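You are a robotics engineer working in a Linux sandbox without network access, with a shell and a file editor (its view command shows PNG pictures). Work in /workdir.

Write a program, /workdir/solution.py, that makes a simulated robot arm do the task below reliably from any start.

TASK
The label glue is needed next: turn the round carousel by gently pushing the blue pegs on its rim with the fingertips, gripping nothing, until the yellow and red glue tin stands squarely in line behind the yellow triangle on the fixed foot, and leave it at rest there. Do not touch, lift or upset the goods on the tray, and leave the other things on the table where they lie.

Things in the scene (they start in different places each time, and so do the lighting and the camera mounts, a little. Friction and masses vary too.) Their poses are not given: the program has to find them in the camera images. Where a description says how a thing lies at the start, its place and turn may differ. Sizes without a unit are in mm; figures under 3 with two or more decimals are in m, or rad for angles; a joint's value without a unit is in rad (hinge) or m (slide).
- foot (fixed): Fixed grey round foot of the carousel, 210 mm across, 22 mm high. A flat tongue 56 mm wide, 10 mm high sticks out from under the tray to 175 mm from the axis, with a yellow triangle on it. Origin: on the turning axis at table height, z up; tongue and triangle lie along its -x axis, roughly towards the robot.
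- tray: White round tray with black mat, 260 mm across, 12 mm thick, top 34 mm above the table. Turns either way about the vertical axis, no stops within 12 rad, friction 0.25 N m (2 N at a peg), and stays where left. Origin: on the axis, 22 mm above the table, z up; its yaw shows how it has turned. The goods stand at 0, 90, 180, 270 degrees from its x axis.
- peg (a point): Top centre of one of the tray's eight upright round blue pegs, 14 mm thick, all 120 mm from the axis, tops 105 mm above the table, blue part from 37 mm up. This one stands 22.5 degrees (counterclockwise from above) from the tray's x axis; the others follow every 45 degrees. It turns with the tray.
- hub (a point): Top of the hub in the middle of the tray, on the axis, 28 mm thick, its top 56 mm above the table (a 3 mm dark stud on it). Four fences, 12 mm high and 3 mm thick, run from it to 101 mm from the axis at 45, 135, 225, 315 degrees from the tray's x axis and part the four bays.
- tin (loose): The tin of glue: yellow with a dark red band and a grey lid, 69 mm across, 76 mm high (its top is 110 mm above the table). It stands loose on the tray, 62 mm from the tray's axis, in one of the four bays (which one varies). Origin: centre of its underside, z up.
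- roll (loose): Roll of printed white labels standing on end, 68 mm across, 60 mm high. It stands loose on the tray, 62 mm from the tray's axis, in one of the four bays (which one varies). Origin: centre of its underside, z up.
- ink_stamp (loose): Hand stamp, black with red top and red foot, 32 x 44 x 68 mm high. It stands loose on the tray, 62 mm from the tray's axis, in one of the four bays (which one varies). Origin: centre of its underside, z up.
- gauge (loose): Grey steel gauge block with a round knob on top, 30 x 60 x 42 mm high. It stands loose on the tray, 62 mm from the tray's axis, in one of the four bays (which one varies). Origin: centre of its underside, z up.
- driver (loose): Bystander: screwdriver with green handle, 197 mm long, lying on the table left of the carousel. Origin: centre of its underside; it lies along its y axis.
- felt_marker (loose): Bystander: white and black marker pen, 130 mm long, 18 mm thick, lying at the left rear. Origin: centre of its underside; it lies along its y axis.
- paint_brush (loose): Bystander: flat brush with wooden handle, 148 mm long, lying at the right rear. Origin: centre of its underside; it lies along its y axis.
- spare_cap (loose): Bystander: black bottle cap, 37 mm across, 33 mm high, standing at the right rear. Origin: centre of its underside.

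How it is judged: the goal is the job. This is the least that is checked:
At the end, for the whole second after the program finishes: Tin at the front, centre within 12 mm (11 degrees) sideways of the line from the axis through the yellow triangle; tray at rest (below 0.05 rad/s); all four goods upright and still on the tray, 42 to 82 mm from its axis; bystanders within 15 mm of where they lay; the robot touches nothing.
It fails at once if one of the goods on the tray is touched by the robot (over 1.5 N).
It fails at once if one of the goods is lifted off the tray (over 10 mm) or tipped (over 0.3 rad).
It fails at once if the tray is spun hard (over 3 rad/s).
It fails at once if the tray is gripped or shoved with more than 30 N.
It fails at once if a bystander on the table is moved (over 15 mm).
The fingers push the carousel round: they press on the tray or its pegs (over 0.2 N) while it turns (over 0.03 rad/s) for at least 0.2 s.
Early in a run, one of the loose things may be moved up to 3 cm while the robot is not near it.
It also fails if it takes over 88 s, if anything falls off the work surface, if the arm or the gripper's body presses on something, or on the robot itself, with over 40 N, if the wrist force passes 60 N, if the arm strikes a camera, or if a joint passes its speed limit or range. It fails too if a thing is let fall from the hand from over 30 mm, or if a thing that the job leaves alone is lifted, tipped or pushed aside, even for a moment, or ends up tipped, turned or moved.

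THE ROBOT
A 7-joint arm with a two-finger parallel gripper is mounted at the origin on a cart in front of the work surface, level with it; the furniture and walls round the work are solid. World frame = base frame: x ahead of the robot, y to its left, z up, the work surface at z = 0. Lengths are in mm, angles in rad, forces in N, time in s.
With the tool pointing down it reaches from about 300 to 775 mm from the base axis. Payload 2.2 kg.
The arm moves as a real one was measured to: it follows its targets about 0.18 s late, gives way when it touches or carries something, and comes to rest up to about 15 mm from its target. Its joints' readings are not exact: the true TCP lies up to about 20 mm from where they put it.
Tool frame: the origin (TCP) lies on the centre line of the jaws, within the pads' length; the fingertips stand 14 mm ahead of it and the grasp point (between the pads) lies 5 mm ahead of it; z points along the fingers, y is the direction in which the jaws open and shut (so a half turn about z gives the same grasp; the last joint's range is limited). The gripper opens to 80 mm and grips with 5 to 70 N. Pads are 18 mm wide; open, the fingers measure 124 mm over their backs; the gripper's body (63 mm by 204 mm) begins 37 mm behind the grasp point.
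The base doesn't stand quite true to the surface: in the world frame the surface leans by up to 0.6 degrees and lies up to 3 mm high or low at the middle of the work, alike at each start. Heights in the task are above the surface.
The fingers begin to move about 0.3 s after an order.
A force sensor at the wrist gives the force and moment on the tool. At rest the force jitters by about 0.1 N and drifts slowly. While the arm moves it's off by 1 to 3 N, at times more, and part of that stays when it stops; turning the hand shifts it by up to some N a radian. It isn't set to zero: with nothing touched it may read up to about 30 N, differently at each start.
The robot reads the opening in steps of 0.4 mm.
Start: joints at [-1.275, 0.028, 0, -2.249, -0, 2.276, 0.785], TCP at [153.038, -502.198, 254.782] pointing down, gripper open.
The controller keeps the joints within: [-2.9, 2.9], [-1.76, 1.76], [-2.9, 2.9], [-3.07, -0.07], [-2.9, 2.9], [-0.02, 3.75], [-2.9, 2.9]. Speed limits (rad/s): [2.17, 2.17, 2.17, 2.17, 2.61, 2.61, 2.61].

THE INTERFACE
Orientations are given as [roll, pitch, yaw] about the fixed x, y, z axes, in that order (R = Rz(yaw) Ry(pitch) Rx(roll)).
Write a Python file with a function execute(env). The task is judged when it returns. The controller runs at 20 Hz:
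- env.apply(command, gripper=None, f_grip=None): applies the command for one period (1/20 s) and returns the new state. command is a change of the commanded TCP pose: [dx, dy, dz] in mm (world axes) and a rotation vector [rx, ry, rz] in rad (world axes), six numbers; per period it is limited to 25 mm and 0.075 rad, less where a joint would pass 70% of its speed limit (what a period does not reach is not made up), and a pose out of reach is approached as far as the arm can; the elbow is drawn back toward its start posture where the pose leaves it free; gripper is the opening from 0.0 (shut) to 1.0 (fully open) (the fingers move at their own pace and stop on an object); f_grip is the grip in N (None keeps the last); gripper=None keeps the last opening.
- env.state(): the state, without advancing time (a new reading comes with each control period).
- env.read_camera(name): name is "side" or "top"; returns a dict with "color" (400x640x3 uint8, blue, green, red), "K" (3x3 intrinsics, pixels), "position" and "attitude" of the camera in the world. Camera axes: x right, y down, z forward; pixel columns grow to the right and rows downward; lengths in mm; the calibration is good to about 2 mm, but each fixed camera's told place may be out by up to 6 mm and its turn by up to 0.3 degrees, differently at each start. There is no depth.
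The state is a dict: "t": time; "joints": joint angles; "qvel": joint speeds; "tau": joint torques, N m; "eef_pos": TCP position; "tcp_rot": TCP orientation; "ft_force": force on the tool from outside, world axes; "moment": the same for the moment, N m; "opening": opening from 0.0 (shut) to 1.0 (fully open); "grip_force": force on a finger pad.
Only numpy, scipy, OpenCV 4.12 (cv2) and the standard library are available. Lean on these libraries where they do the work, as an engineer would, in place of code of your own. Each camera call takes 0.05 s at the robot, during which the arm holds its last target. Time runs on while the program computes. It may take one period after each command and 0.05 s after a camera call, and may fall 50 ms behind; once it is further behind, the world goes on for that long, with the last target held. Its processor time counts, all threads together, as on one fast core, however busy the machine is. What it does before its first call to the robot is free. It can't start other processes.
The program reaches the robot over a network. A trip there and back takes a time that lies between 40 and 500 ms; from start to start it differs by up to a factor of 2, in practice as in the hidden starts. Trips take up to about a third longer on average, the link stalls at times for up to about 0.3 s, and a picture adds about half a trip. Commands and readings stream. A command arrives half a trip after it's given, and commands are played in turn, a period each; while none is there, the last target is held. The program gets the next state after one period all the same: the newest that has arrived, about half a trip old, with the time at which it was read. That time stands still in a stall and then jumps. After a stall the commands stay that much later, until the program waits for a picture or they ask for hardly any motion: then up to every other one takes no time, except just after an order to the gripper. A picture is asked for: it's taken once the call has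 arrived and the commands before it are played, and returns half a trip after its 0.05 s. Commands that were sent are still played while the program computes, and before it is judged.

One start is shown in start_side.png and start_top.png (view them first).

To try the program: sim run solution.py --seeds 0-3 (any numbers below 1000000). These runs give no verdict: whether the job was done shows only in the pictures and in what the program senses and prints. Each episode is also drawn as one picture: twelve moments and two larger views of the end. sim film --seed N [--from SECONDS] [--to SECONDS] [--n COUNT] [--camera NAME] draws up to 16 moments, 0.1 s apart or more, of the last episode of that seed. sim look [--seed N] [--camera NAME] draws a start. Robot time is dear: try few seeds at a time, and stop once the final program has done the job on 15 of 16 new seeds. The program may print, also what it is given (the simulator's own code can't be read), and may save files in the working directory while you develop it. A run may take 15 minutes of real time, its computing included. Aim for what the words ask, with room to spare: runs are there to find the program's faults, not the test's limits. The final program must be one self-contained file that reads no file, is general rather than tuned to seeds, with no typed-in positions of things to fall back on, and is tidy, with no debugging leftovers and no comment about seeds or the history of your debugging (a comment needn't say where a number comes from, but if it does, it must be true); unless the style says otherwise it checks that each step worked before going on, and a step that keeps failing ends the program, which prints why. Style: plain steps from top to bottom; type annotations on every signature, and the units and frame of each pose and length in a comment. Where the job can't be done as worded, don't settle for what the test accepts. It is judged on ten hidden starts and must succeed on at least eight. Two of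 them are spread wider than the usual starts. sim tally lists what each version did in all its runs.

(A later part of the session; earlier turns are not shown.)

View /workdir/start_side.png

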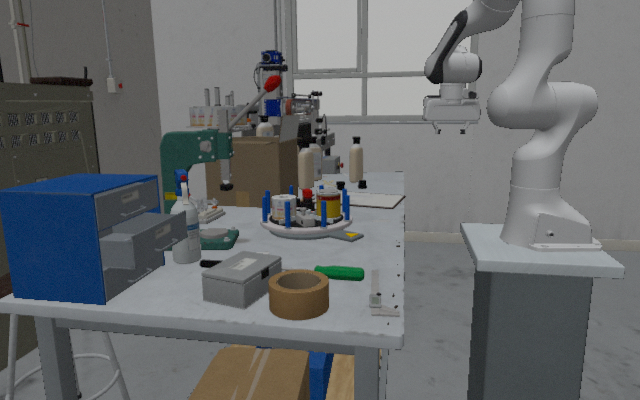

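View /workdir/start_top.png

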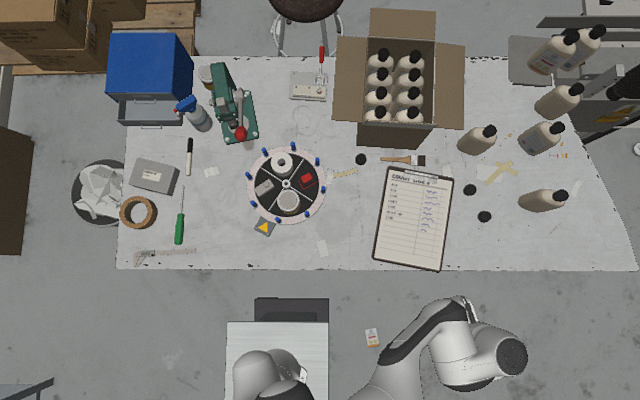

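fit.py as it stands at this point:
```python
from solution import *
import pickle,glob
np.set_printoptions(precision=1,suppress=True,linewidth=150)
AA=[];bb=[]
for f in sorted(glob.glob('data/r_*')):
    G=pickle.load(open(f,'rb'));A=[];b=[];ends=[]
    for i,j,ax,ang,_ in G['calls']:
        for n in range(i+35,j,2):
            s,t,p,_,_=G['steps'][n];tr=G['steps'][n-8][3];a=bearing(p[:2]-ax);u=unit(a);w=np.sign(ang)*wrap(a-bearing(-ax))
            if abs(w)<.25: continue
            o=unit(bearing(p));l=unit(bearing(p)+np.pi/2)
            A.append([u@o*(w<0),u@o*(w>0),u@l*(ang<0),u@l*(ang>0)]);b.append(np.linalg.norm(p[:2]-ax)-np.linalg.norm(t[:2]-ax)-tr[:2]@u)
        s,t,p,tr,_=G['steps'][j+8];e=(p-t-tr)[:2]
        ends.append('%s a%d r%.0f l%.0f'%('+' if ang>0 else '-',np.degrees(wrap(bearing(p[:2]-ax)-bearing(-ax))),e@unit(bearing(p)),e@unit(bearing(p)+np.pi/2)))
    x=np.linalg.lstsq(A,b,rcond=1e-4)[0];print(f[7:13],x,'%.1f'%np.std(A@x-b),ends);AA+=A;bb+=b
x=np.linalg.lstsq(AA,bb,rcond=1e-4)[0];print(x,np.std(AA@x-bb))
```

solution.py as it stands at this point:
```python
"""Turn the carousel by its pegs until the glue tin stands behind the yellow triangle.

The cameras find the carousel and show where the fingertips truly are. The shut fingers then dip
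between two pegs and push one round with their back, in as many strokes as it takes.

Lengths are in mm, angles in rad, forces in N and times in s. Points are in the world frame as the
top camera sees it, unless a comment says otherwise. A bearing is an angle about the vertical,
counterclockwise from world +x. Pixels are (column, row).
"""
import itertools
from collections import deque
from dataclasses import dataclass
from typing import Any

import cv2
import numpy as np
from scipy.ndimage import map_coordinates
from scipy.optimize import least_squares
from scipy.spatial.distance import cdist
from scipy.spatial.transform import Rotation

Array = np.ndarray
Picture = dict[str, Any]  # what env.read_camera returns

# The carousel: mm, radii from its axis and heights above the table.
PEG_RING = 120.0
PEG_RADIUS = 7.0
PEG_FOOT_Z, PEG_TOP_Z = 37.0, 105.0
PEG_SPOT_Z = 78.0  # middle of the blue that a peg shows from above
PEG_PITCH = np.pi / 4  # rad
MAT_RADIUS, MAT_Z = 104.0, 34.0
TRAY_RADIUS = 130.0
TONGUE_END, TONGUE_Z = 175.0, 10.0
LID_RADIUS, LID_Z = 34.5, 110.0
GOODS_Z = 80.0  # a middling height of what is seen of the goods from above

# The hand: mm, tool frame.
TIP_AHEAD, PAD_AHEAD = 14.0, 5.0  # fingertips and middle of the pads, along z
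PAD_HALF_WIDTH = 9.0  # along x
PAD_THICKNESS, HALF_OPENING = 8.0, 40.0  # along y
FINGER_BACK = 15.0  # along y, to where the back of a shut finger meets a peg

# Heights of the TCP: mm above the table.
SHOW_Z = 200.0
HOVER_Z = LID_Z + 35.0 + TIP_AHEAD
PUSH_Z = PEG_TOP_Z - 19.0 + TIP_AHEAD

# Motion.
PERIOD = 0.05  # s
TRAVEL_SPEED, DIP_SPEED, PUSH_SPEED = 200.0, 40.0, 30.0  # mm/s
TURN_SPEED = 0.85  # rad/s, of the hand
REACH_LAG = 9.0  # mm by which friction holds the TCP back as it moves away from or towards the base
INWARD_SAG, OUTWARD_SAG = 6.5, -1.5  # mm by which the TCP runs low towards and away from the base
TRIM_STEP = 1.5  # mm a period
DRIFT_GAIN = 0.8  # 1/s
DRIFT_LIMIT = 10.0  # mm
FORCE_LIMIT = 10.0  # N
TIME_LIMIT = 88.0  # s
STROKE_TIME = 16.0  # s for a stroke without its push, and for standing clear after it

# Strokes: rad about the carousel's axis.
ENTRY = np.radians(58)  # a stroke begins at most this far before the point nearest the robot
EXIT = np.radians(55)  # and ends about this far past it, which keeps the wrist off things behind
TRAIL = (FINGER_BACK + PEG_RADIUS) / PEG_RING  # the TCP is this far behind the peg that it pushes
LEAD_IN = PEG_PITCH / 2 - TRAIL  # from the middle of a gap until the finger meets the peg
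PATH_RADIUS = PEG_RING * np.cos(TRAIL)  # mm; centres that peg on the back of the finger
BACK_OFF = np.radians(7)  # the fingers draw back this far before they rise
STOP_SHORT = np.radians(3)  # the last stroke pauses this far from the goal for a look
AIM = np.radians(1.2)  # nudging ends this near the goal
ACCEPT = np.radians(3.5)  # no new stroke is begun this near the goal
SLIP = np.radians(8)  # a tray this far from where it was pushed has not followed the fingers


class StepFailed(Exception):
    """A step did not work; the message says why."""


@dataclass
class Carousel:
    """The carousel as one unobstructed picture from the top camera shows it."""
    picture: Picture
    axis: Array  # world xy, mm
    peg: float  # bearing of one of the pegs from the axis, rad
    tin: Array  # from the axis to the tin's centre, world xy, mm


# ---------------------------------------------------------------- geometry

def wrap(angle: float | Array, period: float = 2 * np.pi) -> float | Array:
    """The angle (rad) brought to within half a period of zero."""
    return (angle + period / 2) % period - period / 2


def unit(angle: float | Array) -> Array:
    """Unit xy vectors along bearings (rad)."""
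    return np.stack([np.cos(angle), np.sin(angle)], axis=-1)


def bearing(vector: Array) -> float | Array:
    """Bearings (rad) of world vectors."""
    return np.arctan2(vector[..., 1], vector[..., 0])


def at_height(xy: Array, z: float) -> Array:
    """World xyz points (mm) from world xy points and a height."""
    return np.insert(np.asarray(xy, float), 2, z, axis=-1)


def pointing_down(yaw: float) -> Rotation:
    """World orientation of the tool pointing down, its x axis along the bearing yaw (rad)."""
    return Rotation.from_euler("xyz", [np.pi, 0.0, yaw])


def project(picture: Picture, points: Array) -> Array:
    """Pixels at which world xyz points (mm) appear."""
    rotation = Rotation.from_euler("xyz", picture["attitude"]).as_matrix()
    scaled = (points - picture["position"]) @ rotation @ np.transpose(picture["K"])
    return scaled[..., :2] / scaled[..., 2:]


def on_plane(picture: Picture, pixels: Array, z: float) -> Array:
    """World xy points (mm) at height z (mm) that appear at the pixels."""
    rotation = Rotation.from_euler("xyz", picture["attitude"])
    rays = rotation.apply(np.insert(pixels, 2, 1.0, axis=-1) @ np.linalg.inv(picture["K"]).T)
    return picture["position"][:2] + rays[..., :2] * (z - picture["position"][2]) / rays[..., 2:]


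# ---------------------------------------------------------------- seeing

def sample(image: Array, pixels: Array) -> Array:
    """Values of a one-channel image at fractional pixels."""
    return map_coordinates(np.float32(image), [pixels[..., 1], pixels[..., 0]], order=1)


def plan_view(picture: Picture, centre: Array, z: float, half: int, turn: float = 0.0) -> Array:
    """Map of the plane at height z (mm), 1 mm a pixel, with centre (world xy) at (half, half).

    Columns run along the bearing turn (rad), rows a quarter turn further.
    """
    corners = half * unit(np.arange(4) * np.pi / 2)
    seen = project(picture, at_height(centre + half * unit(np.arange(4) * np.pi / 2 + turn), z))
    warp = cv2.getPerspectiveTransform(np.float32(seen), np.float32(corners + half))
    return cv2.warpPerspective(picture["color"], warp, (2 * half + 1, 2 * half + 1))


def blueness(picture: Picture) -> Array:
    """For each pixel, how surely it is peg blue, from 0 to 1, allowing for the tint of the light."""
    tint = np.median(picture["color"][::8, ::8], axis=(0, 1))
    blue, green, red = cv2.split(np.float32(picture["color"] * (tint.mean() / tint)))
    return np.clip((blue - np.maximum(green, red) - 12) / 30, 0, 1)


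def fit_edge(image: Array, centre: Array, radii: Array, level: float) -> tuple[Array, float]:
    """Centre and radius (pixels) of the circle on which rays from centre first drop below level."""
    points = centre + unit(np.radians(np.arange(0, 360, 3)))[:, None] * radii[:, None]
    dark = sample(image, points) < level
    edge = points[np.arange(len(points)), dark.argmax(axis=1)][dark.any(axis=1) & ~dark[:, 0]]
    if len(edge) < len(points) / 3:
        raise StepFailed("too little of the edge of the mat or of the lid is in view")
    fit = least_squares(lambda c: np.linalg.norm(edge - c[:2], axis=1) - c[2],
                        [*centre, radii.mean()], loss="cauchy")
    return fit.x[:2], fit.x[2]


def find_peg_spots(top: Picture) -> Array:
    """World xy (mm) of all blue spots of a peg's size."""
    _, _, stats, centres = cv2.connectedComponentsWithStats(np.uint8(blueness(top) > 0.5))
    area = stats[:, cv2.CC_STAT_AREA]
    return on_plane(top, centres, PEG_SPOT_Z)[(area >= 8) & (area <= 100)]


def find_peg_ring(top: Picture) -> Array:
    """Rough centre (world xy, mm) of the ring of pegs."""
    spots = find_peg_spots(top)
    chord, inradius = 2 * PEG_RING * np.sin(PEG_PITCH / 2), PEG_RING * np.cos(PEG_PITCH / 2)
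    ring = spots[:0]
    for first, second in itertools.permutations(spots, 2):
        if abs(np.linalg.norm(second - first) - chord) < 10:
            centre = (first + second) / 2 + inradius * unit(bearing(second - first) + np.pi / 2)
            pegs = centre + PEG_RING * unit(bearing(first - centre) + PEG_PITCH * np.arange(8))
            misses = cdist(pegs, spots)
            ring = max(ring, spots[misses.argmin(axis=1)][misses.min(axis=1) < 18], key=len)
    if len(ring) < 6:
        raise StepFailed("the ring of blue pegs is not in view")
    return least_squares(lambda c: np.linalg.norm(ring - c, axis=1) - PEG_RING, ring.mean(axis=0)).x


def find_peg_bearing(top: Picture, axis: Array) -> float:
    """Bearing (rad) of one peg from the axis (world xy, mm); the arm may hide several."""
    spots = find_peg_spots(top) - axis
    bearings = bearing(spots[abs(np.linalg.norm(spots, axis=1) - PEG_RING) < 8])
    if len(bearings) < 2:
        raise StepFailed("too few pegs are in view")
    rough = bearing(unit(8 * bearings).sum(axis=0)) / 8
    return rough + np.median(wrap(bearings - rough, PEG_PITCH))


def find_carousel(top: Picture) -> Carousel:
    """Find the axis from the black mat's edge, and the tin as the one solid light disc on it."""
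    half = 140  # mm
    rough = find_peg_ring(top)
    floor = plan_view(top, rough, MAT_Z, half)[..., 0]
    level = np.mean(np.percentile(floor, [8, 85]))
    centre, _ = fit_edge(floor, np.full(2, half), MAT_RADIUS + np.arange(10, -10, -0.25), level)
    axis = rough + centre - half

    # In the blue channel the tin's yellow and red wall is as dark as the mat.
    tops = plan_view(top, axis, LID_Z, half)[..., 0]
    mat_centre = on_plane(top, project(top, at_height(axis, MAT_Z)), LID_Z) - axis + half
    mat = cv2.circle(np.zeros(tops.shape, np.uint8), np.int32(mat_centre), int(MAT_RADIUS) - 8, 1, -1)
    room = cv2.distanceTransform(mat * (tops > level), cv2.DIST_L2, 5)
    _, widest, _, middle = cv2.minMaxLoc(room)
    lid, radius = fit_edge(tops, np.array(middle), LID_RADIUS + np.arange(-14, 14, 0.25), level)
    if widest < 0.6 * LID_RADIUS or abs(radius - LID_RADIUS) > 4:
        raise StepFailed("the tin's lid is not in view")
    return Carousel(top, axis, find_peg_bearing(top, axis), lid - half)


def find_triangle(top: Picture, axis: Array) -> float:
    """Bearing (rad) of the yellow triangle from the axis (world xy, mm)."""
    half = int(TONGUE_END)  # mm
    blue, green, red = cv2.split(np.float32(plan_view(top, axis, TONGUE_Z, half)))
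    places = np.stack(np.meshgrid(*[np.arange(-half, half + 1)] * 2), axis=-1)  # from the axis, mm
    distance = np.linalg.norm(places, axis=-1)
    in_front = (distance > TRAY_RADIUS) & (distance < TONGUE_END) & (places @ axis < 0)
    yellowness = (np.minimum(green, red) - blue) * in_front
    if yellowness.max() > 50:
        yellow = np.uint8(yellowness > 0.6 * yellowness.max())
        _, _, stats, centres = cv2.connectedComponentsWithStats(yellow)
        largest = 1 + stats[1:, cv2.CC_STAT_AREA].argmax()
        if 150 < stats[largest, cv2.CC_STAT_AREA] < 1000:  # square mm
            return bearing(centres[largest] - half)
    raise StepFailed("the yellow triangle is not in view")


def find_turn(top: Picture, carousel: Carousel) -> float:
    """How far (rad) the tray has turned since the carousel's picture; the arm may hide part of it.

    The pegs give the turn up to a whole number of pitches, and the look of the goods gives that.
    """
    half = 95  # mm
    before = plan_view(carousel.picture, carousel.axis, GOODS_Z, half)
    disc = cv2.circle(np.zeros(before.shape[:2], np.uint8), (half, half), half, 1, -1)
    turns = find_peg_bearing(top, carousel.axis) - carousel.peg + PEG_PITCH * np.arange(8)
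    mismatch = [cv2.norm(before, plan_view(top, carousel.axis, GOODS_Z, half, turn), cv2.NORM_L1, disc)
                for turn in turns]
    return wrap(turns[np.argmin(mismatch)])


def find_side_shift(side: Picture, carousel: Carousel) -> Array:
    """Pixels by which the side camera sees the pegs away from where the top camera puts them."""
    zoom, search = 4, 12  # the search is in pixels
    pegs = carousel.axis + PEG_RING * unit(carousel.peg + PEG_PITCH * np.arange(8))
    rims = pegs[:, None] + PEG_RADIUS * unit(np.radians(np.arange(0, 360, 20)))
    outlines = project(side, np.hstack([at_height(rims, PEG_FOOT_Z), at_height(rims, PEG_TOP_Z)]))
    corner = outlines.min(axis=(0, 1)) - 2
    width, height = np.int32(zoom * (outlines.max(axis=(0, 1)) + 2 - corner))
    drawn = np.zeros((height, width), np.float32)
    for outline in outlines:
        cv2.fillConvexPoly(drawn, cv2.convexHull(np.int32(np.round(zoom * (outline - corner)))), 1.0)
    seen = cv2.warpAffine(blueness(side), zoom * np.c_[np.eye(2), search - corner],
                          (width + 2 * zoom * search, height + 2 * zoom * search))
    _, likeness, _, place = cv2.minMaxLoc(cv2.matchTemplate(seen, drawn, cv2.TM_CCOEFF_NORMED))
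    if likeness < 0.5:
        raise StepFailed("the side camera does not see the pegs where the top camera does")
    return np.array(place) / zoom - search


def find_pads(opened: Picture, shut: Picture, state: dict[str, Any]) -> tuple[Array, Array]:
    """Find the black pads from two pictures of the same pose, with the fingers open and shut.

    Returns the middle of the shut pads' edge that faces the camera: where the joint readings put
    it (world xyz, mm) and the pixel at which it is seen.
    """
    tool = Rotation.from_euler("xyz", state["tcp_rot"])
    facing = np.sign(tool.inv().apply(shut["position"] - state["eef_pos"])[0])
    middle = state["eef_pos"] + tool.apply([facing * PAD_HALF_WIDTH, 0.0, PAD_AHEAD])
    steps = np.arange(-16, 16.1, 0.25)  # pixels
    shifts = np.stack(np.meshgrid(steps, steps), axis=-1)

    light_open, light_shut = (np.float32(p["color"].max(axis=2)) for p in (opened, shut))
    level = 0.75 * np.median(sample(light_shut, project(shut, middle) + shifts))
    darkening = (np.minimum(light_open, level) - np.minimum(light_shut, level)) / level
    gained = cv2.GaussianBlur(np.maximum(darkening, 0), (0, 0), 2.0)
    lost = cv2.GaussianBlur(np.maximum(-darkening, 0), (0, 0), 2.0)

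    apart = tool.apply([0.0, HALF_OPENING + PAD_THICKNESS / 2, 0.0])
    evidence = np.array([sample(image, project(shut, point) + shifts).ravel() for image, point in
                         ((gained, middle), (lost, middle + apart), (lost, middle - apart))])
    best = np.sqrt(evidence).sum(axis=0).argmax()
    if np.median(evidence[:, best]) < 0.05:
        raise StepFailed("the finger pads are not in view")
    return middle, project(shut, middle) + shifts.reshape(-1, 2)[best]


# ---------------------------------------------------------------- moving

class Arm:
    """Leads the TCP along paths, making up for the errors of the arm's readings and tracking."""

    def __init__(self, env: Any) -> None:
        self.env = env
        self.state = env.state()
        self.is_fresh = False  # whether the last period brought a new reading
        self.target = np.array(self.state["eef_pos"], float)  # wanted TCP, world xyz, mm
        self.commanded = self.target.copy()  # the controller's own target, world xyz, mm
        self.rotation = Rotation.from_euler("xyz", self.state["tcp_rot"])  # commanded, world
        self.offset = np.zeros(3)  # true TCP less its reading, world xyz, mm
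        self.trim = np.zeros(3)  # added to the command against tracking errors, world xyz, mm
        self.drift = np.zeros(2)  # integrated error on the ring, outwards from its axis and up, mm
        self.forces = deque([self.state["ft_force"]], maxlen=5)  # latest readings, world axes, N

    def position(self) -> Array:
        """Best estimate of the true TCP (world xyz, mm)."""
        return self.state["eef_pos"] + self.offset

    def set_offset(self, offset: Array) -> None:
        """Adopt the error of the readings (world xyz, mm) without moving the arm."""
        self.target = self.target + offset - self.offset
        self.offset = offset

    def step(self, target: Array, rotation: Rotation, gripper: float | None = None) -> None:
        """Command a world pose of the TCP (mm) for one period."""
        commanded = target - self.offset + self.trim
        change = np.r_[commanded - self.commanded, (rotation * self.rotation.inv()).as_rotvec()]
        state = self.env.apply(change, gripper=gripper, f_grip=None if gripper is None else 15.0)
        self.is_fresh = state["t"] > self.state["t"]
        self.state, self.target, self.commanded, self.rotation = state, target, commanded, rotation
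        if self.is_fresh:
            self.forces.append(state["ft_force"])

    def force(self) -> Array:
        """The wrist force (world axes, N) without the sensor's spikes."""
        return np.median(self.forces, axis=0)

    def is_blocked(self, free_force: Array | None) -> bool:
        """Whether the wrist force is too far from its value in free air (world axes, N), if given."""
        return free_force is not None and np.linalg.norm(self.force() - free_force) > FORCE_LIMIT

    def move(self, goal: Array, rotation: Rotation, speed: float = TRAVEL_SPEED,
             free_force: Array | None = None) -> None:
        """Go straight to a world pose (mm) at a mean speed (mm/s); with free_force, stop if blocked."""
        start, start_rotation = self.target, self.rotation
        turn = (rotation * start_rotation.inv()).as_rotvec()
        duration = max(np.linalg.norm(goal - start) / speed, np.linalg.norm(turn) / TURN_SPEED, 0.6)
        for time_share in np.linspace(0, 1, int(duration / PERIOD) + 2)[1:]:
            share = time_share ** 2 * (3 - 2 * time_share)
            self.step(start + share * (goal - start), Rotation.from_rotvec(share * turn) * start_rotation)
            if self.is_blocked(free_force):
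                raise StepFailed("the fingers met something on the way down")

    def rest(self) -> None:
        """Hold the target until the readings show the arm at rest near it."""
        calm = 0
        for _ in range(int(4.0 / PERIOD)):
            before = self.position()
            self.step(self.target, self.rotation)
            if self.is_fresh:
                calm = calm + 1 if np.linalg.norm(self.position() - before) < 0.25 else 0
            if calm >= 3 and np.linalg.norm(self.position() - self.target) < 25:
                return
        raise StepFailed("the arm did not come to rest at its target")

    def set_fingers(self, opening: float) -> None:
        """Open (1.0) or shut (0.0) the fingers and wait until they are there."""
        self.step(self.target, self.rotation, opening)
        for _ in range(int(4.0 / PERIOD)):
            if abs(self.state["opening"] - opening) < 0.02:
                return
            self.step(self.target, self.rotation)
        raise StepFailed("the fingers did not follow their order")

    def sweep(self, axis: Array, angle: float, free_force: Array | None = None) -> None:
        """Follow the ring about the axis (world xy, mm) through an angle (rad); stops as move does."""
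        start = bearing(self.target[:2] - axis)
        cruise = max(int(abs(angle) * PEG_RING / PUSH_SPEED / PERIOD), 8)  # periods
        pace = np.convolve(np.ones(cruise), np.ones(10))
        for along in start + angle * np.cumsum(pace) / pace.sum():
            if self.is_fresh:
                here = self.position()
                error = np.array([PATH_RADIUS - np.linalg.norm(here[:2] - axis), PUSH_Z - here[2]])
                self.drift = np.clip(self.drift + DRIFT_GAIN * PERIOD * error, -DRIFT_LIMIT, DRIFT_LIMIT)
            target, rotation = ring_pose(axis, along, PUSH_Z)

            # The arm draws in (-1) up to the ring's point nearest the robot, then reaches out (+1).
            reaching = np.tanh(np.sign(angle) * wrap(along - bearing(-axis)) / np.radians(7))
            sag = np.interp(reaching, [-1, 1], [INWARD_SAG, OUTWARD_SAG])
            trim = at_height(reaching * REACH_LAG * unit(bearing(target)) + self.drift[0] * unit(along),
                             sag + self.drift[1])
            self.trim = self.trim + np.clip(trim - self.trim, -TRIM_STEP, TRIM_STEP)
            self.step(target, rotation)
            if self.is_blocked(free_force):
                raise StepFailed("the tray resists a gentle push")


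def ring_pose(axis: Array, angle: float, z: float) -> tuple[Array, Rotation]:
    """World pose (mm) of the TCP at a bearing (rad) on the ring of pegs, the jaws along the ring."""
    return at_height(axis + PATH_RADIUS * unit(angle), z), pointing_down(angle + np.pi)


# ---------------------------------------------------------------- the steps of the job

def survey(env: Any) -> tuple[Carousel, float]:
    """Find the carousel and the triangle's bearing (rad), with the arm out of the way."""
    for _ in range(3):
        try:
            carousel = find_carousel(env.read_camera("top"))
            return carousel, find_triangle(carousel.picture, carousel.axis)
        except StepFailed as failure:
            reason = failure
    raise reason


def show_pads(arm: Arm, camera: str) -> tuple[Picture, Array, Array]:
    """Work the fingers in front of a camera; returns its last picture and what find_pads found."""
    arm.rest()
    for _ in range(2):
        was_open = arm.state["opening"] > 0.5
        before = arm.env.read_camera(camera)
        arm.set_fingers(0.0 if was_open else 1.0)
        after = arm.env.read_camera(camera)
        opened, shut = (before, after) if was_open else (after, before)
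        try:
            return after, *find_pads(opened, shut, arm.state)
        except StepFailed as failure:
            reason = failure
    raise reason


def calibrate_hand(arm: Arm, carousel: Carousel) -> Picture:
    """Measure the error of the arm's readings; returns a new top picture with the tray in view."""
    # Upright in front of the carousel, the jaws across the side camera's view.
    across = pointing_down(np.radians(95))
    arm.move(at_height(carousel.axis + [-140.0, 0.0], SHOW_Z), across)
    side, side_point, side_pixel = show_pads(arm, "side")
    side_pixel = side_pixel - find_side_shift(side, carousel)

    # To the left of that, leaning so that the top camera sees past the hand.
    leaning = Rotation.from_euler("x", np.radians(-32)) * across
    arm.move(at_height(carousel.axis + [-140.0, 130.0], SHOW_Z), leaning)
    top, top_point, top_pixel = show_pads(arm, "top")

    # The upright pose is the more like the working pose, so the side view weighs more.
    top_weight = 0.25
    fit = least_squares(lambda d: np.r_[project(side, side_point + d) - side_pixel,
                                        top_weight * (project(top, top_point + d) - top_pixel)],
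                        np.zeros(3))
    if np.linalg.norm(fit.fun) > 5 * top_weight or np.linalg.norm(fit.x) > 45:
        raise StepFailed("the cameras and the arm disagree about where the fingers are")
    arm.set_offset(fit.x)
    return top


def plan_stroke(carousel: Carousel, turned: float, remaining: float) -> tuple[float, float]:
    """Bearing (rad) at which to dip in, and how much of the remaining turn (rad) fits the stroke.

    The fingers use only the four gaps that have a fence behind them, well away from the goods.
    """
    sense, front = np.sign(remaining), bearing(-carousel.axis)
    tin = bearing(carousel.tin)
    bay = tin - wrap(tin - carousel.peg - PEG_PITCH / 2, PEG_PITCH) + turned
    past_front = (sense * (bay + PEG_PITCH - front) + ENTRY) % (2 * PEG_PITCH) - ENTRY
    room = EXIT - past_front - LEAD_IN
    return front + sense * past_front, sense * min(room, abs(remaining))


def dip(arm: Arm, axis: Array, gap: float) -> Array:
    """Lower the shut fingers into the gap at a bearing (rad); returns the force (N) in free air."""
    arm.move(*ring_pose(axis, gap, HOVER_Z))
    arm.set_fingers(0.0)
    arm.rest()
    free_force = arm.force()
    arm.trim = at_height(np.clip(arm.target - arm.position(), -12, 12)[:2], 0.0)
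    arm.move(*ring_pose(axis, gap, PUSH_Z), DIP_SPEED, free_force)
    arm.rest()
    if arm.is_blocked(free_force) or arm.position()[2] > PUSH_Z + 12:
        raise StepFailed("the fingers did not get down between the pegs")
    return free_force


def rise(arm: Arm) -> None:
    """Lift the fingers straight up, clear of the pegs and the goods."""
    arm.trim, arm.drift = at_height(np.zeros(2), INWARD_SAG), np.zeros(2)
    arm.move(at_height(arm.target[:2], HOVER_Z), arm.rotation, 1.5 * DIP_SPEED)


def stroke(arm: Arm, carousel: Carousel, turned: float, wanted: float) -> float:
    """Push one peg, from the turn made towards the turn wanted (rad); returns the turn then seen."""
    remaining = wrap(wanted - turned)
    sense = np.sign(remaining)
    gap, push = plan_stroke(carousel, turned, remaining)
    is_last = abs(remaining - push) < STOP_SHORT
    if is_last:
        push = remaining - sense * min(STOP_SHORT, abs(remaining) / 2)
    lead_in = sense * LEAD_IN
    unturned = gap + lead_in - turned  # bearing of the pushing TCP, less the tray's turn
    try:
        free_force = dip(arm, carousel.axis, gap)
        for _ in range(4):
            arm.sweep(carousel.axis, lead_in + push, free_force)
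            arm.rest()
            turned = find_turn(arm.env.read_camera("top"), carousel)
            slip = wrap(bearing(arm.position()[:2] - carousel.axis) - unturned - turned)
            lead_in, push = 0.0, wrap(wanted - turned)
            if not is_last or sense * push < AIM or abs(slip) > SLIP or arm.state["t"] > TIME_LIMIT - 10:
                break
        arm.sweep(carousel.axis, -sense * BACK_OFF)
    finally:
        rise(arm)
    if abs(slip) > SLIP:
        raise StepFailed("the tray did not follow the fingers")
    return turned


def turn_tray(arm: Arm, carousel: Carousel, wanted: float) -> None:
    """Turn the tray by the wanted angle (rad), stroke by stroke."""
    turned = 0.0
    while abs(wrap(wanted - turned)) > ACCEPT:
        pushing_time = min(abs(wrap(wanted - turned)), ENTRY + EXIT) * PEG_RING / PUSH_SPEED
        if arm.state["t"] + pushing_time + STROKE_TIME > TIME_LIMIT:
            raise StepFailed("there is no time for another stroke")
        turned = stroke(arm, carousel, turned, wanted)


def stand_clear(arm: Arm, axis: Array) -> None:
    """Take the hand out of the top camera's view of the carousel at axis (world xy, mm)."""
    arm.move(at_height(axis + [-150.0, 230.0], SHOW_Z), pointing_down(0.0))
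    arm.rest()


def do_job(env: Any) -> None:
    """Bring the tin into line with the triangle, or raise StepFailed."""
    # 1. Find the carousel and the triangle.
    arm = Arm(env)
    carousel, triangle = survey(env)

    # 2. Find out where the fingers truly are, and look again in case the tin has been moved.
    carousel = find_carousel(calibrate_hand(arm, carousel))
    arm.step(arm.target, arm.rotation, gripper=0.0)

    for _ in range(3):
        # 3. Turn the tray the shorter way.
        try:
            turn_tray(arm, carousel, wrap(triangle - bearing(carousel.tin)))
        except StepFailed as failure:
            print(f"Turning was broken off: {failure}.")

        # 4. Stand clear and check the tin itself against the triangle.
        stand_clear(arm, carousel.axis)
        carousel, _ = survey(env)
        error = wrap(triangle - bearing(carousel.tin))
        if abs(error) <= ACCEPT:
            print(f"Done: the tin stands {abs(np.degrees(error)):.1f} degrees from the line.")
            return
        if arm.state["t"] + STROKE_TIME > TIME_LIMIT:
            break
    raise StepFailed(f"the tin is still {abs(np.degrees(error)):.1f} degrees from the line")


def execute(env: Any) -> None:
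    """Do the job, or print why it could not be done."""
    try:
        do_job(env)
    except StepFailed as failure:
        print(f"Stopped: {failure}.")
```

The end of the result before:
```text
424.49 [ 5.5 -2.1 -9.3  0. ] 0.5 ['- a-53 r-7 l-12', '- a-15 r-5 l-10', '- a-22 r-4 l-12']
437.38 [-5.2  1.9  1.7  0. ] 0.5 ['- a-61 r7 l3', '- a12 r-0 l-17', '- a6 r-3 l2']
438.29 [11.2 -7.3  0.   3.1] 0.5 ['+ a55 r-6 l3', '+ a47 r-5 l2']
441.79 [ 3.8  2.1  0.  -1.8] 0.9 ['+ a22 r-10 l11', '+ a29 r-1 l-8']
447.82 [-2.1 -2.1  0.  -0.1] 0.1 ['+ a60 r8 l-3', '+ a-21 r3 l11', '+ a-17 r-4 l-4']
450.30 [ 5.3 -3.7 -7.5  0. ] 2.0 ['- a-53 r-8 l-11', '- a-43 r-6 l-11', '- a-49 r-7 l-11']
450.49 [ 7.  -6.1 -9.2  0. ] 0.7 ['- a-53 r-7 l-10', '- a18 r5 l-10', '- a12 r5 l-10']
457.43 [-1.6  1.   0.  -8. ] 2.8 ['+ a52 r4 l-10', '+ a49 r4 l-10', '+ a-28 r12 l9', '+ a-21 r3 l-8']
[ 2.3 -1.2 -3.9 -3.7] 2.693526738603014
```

```bash
cd /workdir; cat > ed.py <<'E'
s=open('solution.py').read()
def r(a,b):
    global s
    assert s.count(a)==1,a
    s=s.replace(a,b)
r("200.0, 40.0, 30.0","160.0, 40.0, 30.0")
r("TURN_SPEED = 0.85  # rad/s, of the hand\n","TURN_SPEED = 0.7  # rad/s, of the hand\nSHORTEST_MOVE = 1.2  # s; keeps the joints below the speed at which commands are cut short\n")
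r("        duration = max(np.linalg.norm(goal - start) / speed, np.linalg.norm(turn) / TURN_SPEED, 0.6)","        duration = max(np.linalg.norm(goal - start) / speed, np.linalg.norm(turn) / TURN_SPEED,\n                       SHORTEST_MOVE)")
r("REACH_LAG = 9.0","REACH_LAG = 8.0")
r("INWARD_SAG, OUTWARD_SAG =","SWING_LAG = 5.0  # mm by which the TCP is held back as it swings about the base, pushing\nINWARD_SAG, OUTWARD_SAG =")
r('''            trim = at_height(reaching * REACH_LAG * unit(bearing(target)) + self.drift[0] * unit(along),
                             sag + self.drift[1])
''','''            lag = (reaching * REACH_LAG * unit(bearing(target))
                   + np.sign(angle) * SWING_LAG * unit(bearing(target) - np.pi / 2))
            trim = at_height(lag + self.drift[0] * unit(along), sag + self.drift[1])
''')
r(", arm.rotation, 1.5 * DIP_SPEED)",", arm.rotation)")
r("STOP_SHORT = np.radians(3)","STOP_SHORT = np.radians(6)")
r("abs(remaining - push) < STOP_SHORT","abs(remaining - push) < ACCEPT")
r("push = remaining - sense * min(STOP_SHORT, abs(remaining) / 2)","push = remaining - sense * STOP_SHORT")
open('solution.py','w').write(s)
E
python3 ed.py; rm data/r_*; cat solution.py hook.py > dev.py; sim run dev.py --seeds 5-8 | grep -v 'find_tri\|drawn'; python3 fit.py
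```

```text
seed 5: ran (43.93 s, 0.06 s of it while the program computed)
  peaks (forces smoothed over 0.04 s; joint_speed as a share of its limit): {'wrist_N': 4.1, 'joint_speed': 0.48}
  printed:
      0.0 find_carousel (array([541.7, -92.9]), 'tin -3.3 r 61.8')
      10.7 calibrate_hand [-6.1  8.8 -8. ]
      10.7 find_carousel (array([541.7, -93. ]), 'tin -3.3 r 61.7')
      11.1 plan_stroke [  51.5  -94.5 -152.1]
      23.0 sweep -106.5 dr -5.2..-0.3 dz -0.1..2.0 F 4.9
      23.6 find_turn -95.1
      26.1 plan_stroke [ 46.4 -57.  -57. ]
      35.8 sweep -63.0 dr -4.3..-1.0 dz -0.1..2.2 F 3.8
      36.3 find_turn -145.1
      37.5 sweep -6.9 dr -2.0..-1.6 dz 0.3..0.5 F 2.4
      38.0 find_turn -152.2
      42.2 find_carousel (array([541.7, -93.1]), 'tin -154.5 r 63.0')
    Done: the tin stands 0.9 degrees from the line.
    key 424.49
seed 6: ran (45.31 s, 0.05 s of it while the program computed)
  peaks (forces smoothed over 0.04 s; joint_speed as a share of its limit): {'wrist_N': 4.42, 'joint_speed': 0.48}
  printed:
      0.0 find_carousel (array([541.4, -95.1]), 'tin -32.0 r 61.6')
      10.7 calibrate_hand [-7.8  7.  -7.3]
      10.7 find_carousel (array([541.4, -95.1]), 'tin -32.0 r 61.7')
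      11.1 plan_stroke [  24.9  -67.9 -151.5]
      21.9 sweep -79.9 dr -4.3..-0.4 dz -0.3..1.7 F 3.4
      22.5 find_turn -68.1
      25.1 plan_stroke [ 46.7 -83.3 -83.3]
      36.7 sweep -89.3 dr -4.4..-0.9 dz -0.2..2.2 F 3.8
      37.3 find_turn -145.3
      38.5 sweep -6.2 dr -2.2..-2.0 dz 1.1..1.3 F 4.0
      39.0 find_turn -151.3
      43.5 find_carousel (array([541.5, -95.1]), 'tin 177.1 r 62.7')
    Done: the tin stands 0.5 degrees from the line.
    key 450.30
seed 7: ran (43.34 s, 0.05 s of it while the program computed)
  peaks (forces smoothed over 0.04 s; joint_speed as a share of its limit): {'wrist_N': 3.4, 'joint_speed': 0.47}
  printed:
      0.0 find_carousel (array([587.8, -85.8]), 'tin 41.8 r 61.8')
      10.3 calibrate_hand [-8.1  7.1 -7.2]
      10.3 find_carousel (array([587.8, -85.8]), 'tin 41.8 r 61.8')
      10.6 plan_stroke [  4.9  38.1 122.5]
      20.0 sweep 50.1 dr -2.9..-0.5 dz -0.2..2.1 F 4.5
      20.7 find_turn 39.7
      23.3 plan_stroke [-45.4  82.8  82.8]
      34.7 sweep 88.8 dr -4.0..-0.0 dz -0.7..1.7 F 4.2
      35.1 find_turn 117.1
      36.2 sweep 5.5 dr -1.8..-1.5 dz 0.5..0.6 F 3.7
      36.7 find_turn 122.6
      41.6 find_carousel (array([587.8, -86. ]), 'tin 164.6 r 63.7')
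    Done: the tin stands 0.2 degrees from the line.
    key 438.29
seed 8: ran (44.97 s, 0.06 s of it while the program computed)
  peaks (forces smoothed over 0.04 s; joint_speed as a share of its limit): {'wrist_N': 4.82, 'joint_speed': 0.48}
  printed:
      0.0 find_carousel (array([546.7, 123.2]), 'tin -32.6 r 63.6')
      11.2 calibrate_hand [-7.3  2.  -7.4]
      11.2 find_carousel (array([546.7, 123.2]), 'tin -32.7 r 63.6')
      11.5 plan_stroke [  -1.2  -41.9 -130.9]
      20.7 sweep -53.8 dr -6.6..3.9 dz -1.2..2.9 F 5.4
      21.3 find_turn -41.2
      23.8 plan_stroke [ 47.7 -89.7 -89.7]
      36.1 sweep -95.7 dr -4.8..-0.2 dz -0.3..1.9 F 6.9
      36.8 find_turn -125.1
      38.1 sweep -5.8 dr -0.2..0.1 dz 0.8..0.9 F 6.7
      38.6 find_turn -130.9
      43.1 find_carousel (array([546.7, 123.3]), 'tin -162.2 r 64.1')
    Done: the tin stands 1.4 degrees from the line.
    key 417.96
4 run
417.96 [14.5 -5.3 -8.5  0. ] 1.0 ['- a-54 r-7 l-9', '- a-48 r-5 l-7', '- a-54 r-6 l-6']
424.49 [ 6.8 -7.4 -1.4  0. ] 0.8 ['- a-55 r-8 l-1', '- a-16 r-6 l-7', '- a-23 r-6 l-6']
438.29 [ 9.  -4.1  0.   2.5] 1.8 ['+ a54 r-9 l5', '+ a42 r-7 l9', '+ a48 r-8 l8']
450.30 [ 8.8 -4.5 -2.   0. ] 2.2 ['- a-55 r-8 l-3', '- a-43 r-5 l-8', '- a-49 r-6 l-7']
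[ 9.4 -4.8 -3.8  3.4] 2.443360401145185
```

```bash
cd /workdir; sim film --seed 8 --from 26 --to 41 --n 6 --camera side; cp "$(ls -t pics/* | head -1)" t.png; sed -n '20,72p;262,500p' solution.py; awk 'length>105' solution.py
```

View /workdir/t.png

```text
picture: /workdir/pics/part_0_8.png
from scipy.spatial.transform import Rotation

Array = np.ndarray
Picture = dict[str, Any]  # what env.read_camera returns

# The carousel: mm, radii from its axis and heights above the table.
PEG_RING = 120.0
PEG_RADIUS = 7.0
PEG_FOOT_Z, PEG_TOP_Z = 37.0, 105.0
PEG_SPOT_Z = 78.0  # middle of the blue that a peg shows from above
PEG_PITCH = np.pi / 4  # rad
MAT_RADIUS, MAT_Z = 104.0, 34.0
TRAY_RADIUS = 130.0
TONGUE_END, TONGUE_Z = 175.0, 10.0
LID_RADIUS, LID_Z = 34.5, 110.0
GOODS_Z = 80.0  # a middling height of what is seen of the goods from above

# The hand: mm, tool frame.
TIP_AHEAD, PAD_AHEAD = 14.0, 5.0  # fingertips and middle of the pads, along z
PAD_HALF_WIDTH = 9.0  # along x
PAD_THICKNESS, HALF_OPENING = 8.0, 40.0  # along y
FINGER_BACK = 15.0  # along y, to where the back of a shut finger meets a peg

# Heights of the TCP: mm above the table.
SHOW_Z = 200.0
HOVER_Z = LID_Z + 35.0 + TIP_AHEAD
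PUSH_Z = PEG_TOP_Z - 19.0 + TIP_AHEAD

# Motion.
PERIOD = 0.05  # s
TRAVEL_SPEED, DIP_SPEED, PUSH_SPEED = 160.0, 40.0, 30.0  # mm/s
TURN_SPEED = 0.7  # rad/s, of the hand
SHORTEST_MOVE = 1.2  # s; keeps the joints below the speed at which commands are cut short
REACH_LAG = 8.0  # mm by which friction holds the TCP back as it moves away from or towards the base
SWING_LAG = 5.0  # mm by which the TCP is held back as it swings about the base, pushing
INWARD_SAG, OUTWARD_SAG = 6.5, -1.5  # mm by which the TCP runs low towards and away from the base
TRIM_STEP = 1.5  # mm a period
DRIFT_GAIN = 0.8  # 1/s
DRIFT_LIMIT = 10.0  # mm
FORCE_LIMIT = 10.0  # N
TIME_LIMIT = 88.0  # s
STROKE_TIME = 16.0  # s for a stroke without its push, and for standing clear after it

# Strokes: rad about the carousel's axis.
ENTRY = np.radians(58)  # a stroke begins at most this far before the point nearest the robot
EXIT = np.radians(55)  # and ends about this far past it, which keeps the wrist off things behind
TRAIL = (FINGER_BACK + PEG_RADIUS) / PEG_RING  # the TCP is this far behind the peg that it pushes
LEAD_IN = PEG_PITCH / 2 - TRAIL  # from the middle of a gap until the finger meets the peg
PATH_RADIUS = PEG_RING * np.cos(TRAIL)  # mm; centres that peg on the back of the finger
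BACK_OFF = np.radians(7)  # the fingers draw back this far before they rise
STOP_SHORT = np.radians(6)  # the last stroke pauses this far from the goal for a look
AIM = np.radians(1.2)  # nudging ends this near the goal
ACCEPT = np.radians(3.5)  # no new stroke is begun this near the goal
        cv2.fillConvexPoly(drawn, cv2.convexHull(np.int32(np.round(zoom * (outline - corner)))), 1.0)
    seen = cv2.warpAffine(blueness(side), zoom * np.c_[np.eye(2), search - corner],
                          (width + 2 * zoom * search, height + 2 * zoom * search))
    _, likeness, _, place = cv2.minMaxLoc(cv2.matchTemplate(seen, drawn, cv2.TM_CCOEFF_NORMED))
    if likeness < 0.5:
        raise StepFailed("the side camera does not see the pegs where the top camera does")
    return np.array(place) / zoom - search


def find_pads(opened: Picture, shut: Picture, state: dict[str, Any]) -> tuple[Array, Array]:
    """Find the black pads from two pictures of the same pose, with the fingers open and shut.

    Returns the middle of the shut pads' edge that faces the camera: where the joint readings put
    it (world xyz, mm) and the pixel at which it is seen.
    """
    tool = Rotation.from_euler("xyz", state["tcp_rot"])
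    facing = np.sign(tool.inv().apply(shut["position"] - state["eef_pos"])[0])
    middle = state["eef_pos"] + tool.apply([facing * PAD_HALF_WIDTH, 0.0, PAD_AHEAD])
    steps = np.arange(-16, 16.1, 0.25)  # pixels
    shifts = np.stack(np.meshgrid(steps, steps), axis=-1)

    light_open, light_shut = (np.float32(p["color"].max(axis=2)) for p in (opened, shut))
    level = 0.75 * np.median(sample(light_shut, project(shut, middle) + shifts))
    darkening = (np.minimum(light_open, level) - np.minimum(light_shut, level)) / level
    gained = cv2.GaussianBlur(np.maximum(darkening, 0), (0, 0), 2.0)
    lost = cv2.GaussianBlur(np.maximum(-darkening, 0), (0, 0), 2.0)

    apart = tool.apply([0.0, HALF_OPENING + PAD_THICKNESS / 2, 0.0])
    evidence = np.array([sample(image, project(shut, point) + shifts).ravel() for image, point in
                         ((gained, middle), (lost, middle + apart), (lost, middle - apart))])
    best = np.sqrt(evidence).sum(axis=0).argmax()
    if np.median(evidence[:, best]) < 0.05:
        raise StepFailed("the finger pads are not in view")
    return middle, project(shut, middle) + shifts.reshape(-1, 2)[best]


# ---------------------------------------------------------------- moving

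class Arm:
    """Leads the TCP along paths, making up for the errors of the arm's readings and tracking."""

    def __init__(self, env: Any) -> None:
        self.env = env
        self.state = env.state()
        self.is_fresh = False  # whether the last period brought a new reading
        self.target = np.array(self.state["eef_pos"], float)  # wanted TCP, world xyz, mm
        self.commanded = self.target.copy()  # the controller's own target, world xyz, mm
        self.rotation = Rotation.from_euler("xyz", self.state["tcp_rot"])  # commanded, world
        self.offset = np.zeros(3)  # true TCP less its reading, world xyz, mm
        self.trim = np.zeros(3)  # added to the command against tracking errors, world xyz, mm
        self.drift = np.zeros(2)  # integrated error on the ring, outwards from its axis and up, mm
        self.forces = deque([self.state["ft_force"]], maxlen=5)  # latest readings, world axes, N

    def position(self) -> Array:
        """Best estimate of the true TCP (world xyz, mm)."""
        return self.state["eef_pos"] + self.offset

    def set_offset(self, offset: Array) -> None:
        """Adopt the error of the readings (world xyz, mm) without moving the arm."""
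        self.target = self.target + offset - self.offset
        self.offset = offset

    def step(self, target: Array, rotation: Rotation, gripper: float | None = None) -> None:
        """Command a world pose of the TCP (mm) for one period."""
        commanded = target - self.offset + self.trim
        change = np.r_[commanded - self.commanded, (rotation * self.rotation.inv()).as_rotvec()]
        state = self.env.apply(change, gripper=gripper, f_grip=None if gripper is None else 15.0)
        self.is_fresh = state["t"] > self.state["t"]
        self.state, self.target, self.commanded, self.rotation = state, target, commanded, rotation
        if self.is_fresh:
            self.forces.append(state["ft_force"])

    def force(self) -> Array:
        """The wrist force (world axes, N) without the sensor's spikes."""
        return np.median(self.forces, axis=0)

    def is_blocked(self, free_force: Array | None) -> bool:
        """Whether the wrist force is too far from its value in free air (world axes, N), if given."""
        return free_force is not None and np.linalg.norm(self.force() - free_force) > FORCE_LIMIT

    def move(self, goal: Array, rotation: Rotation, speed: float = TRAVEL_SPEED,
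             free_force: Array | None = None) -> None:
        """Go straight to a world pose (mm) at a mean speed (mm/s); with free_force, stop if blocked."""
        start, start_rotation = self.target, self.rotation
        turn = (rotation * start_rotation.inv()).as_rotvec()
        duration = max(np.linalg.norm(goal - start) / speed, np.linalg.norm(turn) / TURN_SPEED,
                       SHORTEST_MOVE)
        for time_share in np.linspace(0, 1, int(duration / PERIOD) + 2)[1:]:
            share = time_share ** 2 * (3 - 2 * time_share)
            self.step(start + share * (goal - start), Rotation.from_rotvec(share * turn) * start_rotation)
            if self.is_blocked(free_force):
                raise StepFailed("the fingers met something on the way down")

    def rest(self) -> None:
        """Hold the target until the readings show the arm at rest near it."""
        calm = 0
        for _ in range(int(4.0 / PERIOD)):
            before = self.position()
            self.step(self.target, self.rotation)
            if self.is_fresh:
                calm = calm + 1 if np.linalg.norm(self.position() - before) < 0.25 else 0
            if calm >= 3 and np.linalg.norm(self.position() - self.target) < 25:
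                return
        raise StepFailed("the arm did not come to rest at its target")

    def set_fingers(self, opening: float) -> None:
        """Open (1.0) or shut (0.0) the fingers and wait until they are there."""
        self.step(self.target, self.rotation, opening)
        for _ in range(int(4.0 / PERIOD)):
            if abs(self.state["opening"] - opening) < 0.02:
                return
            self.step(self.target, self.rotation)
        raise StepFailed("the fingers did not follow their order")

    def sweep(self, axis: Array, angle: float, free_force: Array | None = None) -> None:
        """Follow the ring about the axis (world xy, mm) through an angle (rad); stops as move does."""
        start = bearing(self.target[:2] - axis)
        cruise = max(int(abs(angle) * PEG_RING / PUSH_SPEED / PERIOD), 8)  # periods
        pace = np.convolve(np.ones(cruise), np.ones(10))
        for along in start + angle * np.cumsum(pace) / pace.sum():
            if self.is_fresh:
                here = self.position()
                error = np.array([PATH_RADIUS - np.linalg.norm(here[:2] - axis), PUSH_Z - here[2]])
                self.drift = np.clip(self.drift + DRIFT_GAIN * PERIOD * error, -DRIFT_LIMIT, DRIFT_LIMIT)
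            target, rotation = ring_pose(axis, along, PUSH_Z)

            # The arm draws in (-1) up to the ring's point nearest the robot, then reaches out (+1).
            reaching = np.tanh(np.sign(angle) * wrap(along - bearing(-axis)) / np.radians(7))
            sag = np.interp(reaching, [-1, 1], [INWARD_SAG, OUTWARD_SAG])
            lag = (reaching * REACH_LAG * unit(bearing(target))
                   + np.sign(angle) * SWING_LAG * unit(bearing(target) - np.pi / 2))
            trim = at_height(lag + self.drift[0] * unit(along), sag + self.drift[1])
            self.trim = self.trim + np.clip(trim - self.trim, -TRIM_STEP, TRIM_STEP)
            self.step(target, rotation)
            if self.is_blocked(free_force):
                raise StepFailed("the tray resists a gentle push")


def ring_pose(axis: Array, angle: float, z: float) -> tuple[Array, Rotation]:
    """World pose (mm) of the TCP at a bearing (rad) on the ring of pegs, the jaws along the ring."""
    return at_height(axis + PATH_RADIUS * unit(angle), z), pointing_down(angle + np.pi)


# ---------------------------------------------------------------- the steps of the job

def survey(env: Any) -> tuple[Carousel, float]:
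    """Find the carousel and the triangle's bearing (rad), with the arm out of the way."""
    for _ in range(3):
        try:
            carousel = find_carousel(env.read_camera("top"))
            return carousel, find_triangle(carousel.picture, carousel.axis)
        except StepFailed as failure:
            reason = failure
    raise reason


def show_pads(arm: Arm, camera: str) -> tuple[Picture, Array, Array]:
    """Work the fingers in front of a camera; returns its last picture and what find_pads found."""
    arm.rest()
    for _ in range(2):
        was_open = arm.state["opening"] > 0.5
        before = arm.env.read_camera(camera)
        arm.set_fingers(0.0 if was_open else 1.0)
        after = arm.env.read_camera(camera)
        opened, shut = (before, after) if was_open else (after, before)
        try:
            return after, *find_pads(opened, shut, arm.state)
        except StepFailed as failure:
            reason = failure
    raise reason


def calibrate_hand(arm: Arm, carousel: Carousel) -> Picture:
    """Measure the error of the arm's readings; returns a new top picture with the tray in view."""
    # Upright in front of the carousel, the jaws across the side camera's view.
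    across = pointing_down(np.radians(95))
    arm.move(at_height(carousel.axis + [-140.0, 0.0], SHOW_Z), across)
    side, side_point, side_pixel = show_pads(arm, "side")
    side_pixel = side_pixel - find_side_shift(side, carousel)

    # To the left of that, leaning so that the top camera sees past the hand.
    leaning = Rotation.from_euler("x", np.radians(-32)) * across
    arm.move(at_height(carousel.axis + [-140.0, 130.0], SHOW_Z), leaning)
    top, top_point, top_pixel = show_pads(arm, "top")

    # The upright pose is the more like the working pose, so the side view weighs more.
    top_weight = 0.25
    fit = least_squares(lambda d: np.r_[project(side, side_point + d) - side_pixel,
                                        top_weight * (project(top, top_point + d) - top_pixel)],
                        np.zeros(3))
    if np.linalg.norm(fit.fun) > 5 * top_weight or np.linalg.norm(fit.x) > 45:
        raise StepFailed("the cameras and the arm disagree about where the fingers are")
    arm.set_offset(fit.x)
    return top


def plan_stroke(carousel: Carousel, turned: float, remaining: float) -> tuple[float, float]:
    """Bearing (rad) at which to dip in, and how much of the remaining turn (rad) fits the stroke.

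    The fingers use only the four gaps that have a fence behind them, well away from the goods.
    """
    sense, front = np.sign(remaining), bearing(-carousel.axis)
    tin = bearing(carousel.tin)
    bay = tin - wrap(tin - carousel.peg - PEG_PITCH / 2, PEG_PITCH) + turned
    past_front = (sense * (bay + PEG_PITCH - front) + ENTRY) % (2 * PEG_PITCH) - ENTRY
    room = EXIT - past_front - LEAD_IN
    return front + sense * past_front, sense * min(room, abs(remaining))


def dip(arm: Arm, axis: Array, gap: float) -> Array:
    """Lower the shut fingers into the gap at a bearing (rad); returns the force (N) in free air."""
    arm.move(*ring_pose(axis, gap, HOVER_Z))
    arm.set_fingers(0.0)
    arm.rest()
    free_force = arm.force()
    arm.trim = at_height(np.clip(arm.target - arm.position(), -12, 12)[:2], 0.0)
    arm.move(*ring_pose(axis, gap, PUSH_Z), DIP_SPEED, free_force)
    arm.rest()
    if arm.is_blocked(free_force) or arm.position()[2] > PUSH_Z + 12:
        raise StepFailed("the fingers did not get down between the pegs")
    return free_force


def rise(arm: Arm) -> None:
    """Lift the fingers straight up, clear of the pegs and the goods."""
    arm.trim, arm.drift = at_height(np.zeros(2), INWARD_SAG), np.zeros(2)
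    arm.move(at_height(arm.target[:2], HOVER_Z), arm.rotation)


def stroke(arm: Arm, carousel: Carousel, turned: float, wanted: float) -> float:
    """Push one peg, from the turn made towards the turn wanted (rad); returns the turn then seen."""
    remaining = wrap(wanted - turned)
    sense = np.sign(remaining)
    gap, push = plan_stroke(carousel, turned, remaining)
    is_last = abs(remaining - push) < ACCEPT
    if is_last:
        push = remaining - sense * STOP_SHORT
    lead_in = sense * LEAD_IN
    unturned = gap + lead_in - turned  # bearing of the pushing TCP, less the tray's turn
            self.step(start + share * (goal - start), Rotation.from_rotvec(share * turn) * start_rotation)
```

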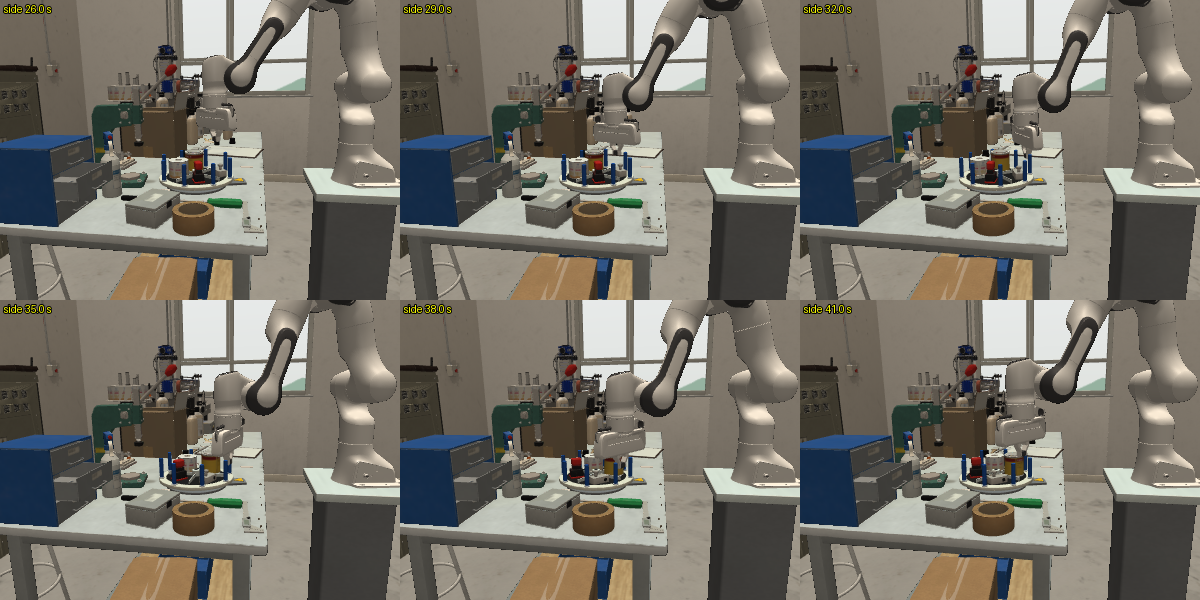

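```bash
cd /workdir; cat > ed.py <<'E'
s=open('solution.py').read()
def r(a,b):
    global s
    assert s.count(a)==1,a
    s=s.replace(a,b)
def between(a,b,n):
    global s
    i=s.index(a);j=s.index(b,i);s=s[:i]+n+s[j:]
r("from typing import Any","from typing import Any, Callable")
between("def survey(","def show_pads",'''def look(env: Any, find: Callable[..., Any], *known: Any) -> Any:
    """What find(picture, *known) makes of a new picture from the top camera, in up to three tries."""
    for _ in range(3):
        try:
            return find(env.read_camera("top"), *known)
        except StepFailed as failure:
            reason = failure
    raise reason


''')
between("    arm.rest()\n    for _ in range(2):","        was_open",'''    for attempt in range(3):
        if attempt:  # a little nearer the robot, for another background
            arm.move(arm.target + [-20.0, 0.0, 0.0], arm.rotation)
        arm.rest()
''')
r('''carousel: Carousel) -> Picture:
    """Measure the error of the arm's readings; returns a new top picture with the tray in view."""''','''carousel: Carousel) -> None:
    """Measure the error of the arm's readings; ends with the tray in the top camera's view."""''')
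r("    arm.set_offset(fit.x)\n    return top\n","    arm.set_offset(fit.x)\n")
r("    carousel, triangle = survey(env)\n","    carousel = look(env, find_carousel)\n    triangle = look(env, find_triangle, carousel.axis)  # bearing from the axis, rad\n")
r("    carousel = find_carousel(calibrate_hand(arm, carousel))\n","    calibrate_hand(arm, carousel)\n    carousel = look(env, find_carousel)\n")
r("carousel, _ = survey(env)","carousel = look(env, find_carousel)")
r('find_turn(arm.env.read_camera("top"), carousel)','look(arm.env, find_turn, carousel)')
r("if calm >= 3 and","if calm >= 5 and")
r("            self.step(start + share * (goal - start), Rotation.from_rotvec(share * turn) * start_rotation)","            self.step(start + share * (goal - start),\n                      Rotation.from_rotvec(share * turn) * start_rotation)")
r("(world xyz, mm) without moving the arm","(world xyz, mm) without moving the arm")
r("# Upright in front of the carousel, the jaws across the side camera's view.","# Upright in front of the axis (world xy, mm), the jaws across the side camera's view.")
r("# To the left of that, leaning","# To the left of that (world xy, mm), leaning")
r("# a little nearer the robot, for","# a little nearer the robot (world xyz, mm), for")
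open('solution.py','w').write(s)
E
python3 ed.py; sim run solution.py --seeds 100-107 | grep -v 'printed'
```

```text
seed 100: ran (28.67 s)
  peaks (forces smoothed over 0.04 s; joint_speed as a share of its limit): {'wrist_N': 3.19, 'joint_speed': 0.48}
    Done: the tin stands 0.1 degrees from the line.
seed 101: ran (41.18 s)
  peaks (forces smoothed over 0.04 s; joint_speed as a share of its limit): {'wrist_N': 2.89, 'joint_speed': 0.48}
    Done: the tin stands 0.7 degrees from the line.
seed 102: ran (38.51 s)
  peaks (forces smoothed over 0.04 s; joint_speed as a share of its limit): {'wrist_N': 2.72, 'joint_speed': 0.48}
    Done: the tin stands 0.7 degrees from the line.
seed 103: ran (57.14 s)
  peaks (forces smoothed over 0.04 s; joint_speed as a share of its limit): {'wrist_N': 5.43, 'joint_speed': 0.47}
    Done: the tin stands 3.1 degrees from the line.
seed 104: ran (56.49 s)
  peaks (forces smoothed over 0.04 s; joint_speed as a share of its limit): {'wrist_N': 3.27, 'joint_speed': 0.48}
    Turning was broken off: the tray did not follow the fingers.
    Done: the tin stands 0.1 degrees from the line.
seed 105: ran (42.2 s)
  peaks (forces smoothed over 0.04 s; joint_speed as a share of its limit): {'wrist_N': 3.61, 'joint_speed': 0.48}
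    Done: the tin stands 0.8 degrees from the line.
seed 106: ran (28.95 s)
  peaks (forces smoothed over 0.04 s; joint_speed as a share of its limit): {'wrist_N': 3.36, 'joint_speed': 0.49}
    Done: the tin stands 1.2 degrees from the line.
seed 107: ran (30.57 s)
  peaks (forces smoothed over 0.04 s; joint_speed as a share of its limit): {'wrist_N': 2.6, 'joint_speed': 0.44}
    Done: the tin stands 0.3 degrees from the line.
seed 100 drawn, picture: /workdir/pics/film_34_100.png
seed 101 drawn, picture: /workdir/pics/film_34_101.png
seed 102 drawn, picture: /workdir/pics/film_34_102.png
seed 103 drawn, picture: /workdir/pics/film_34_103.png
seed 104 drawn, picture: /workdir/pics/film_34_104.png
seed 105 drawn, picture: /workdir/pics/film_34_105.png
seed 106 drawn, picture: /workdir/pics/film_34_106.png
seed 107 drawn, picture: /workdir/pics/film_34_107.png
8 run
```

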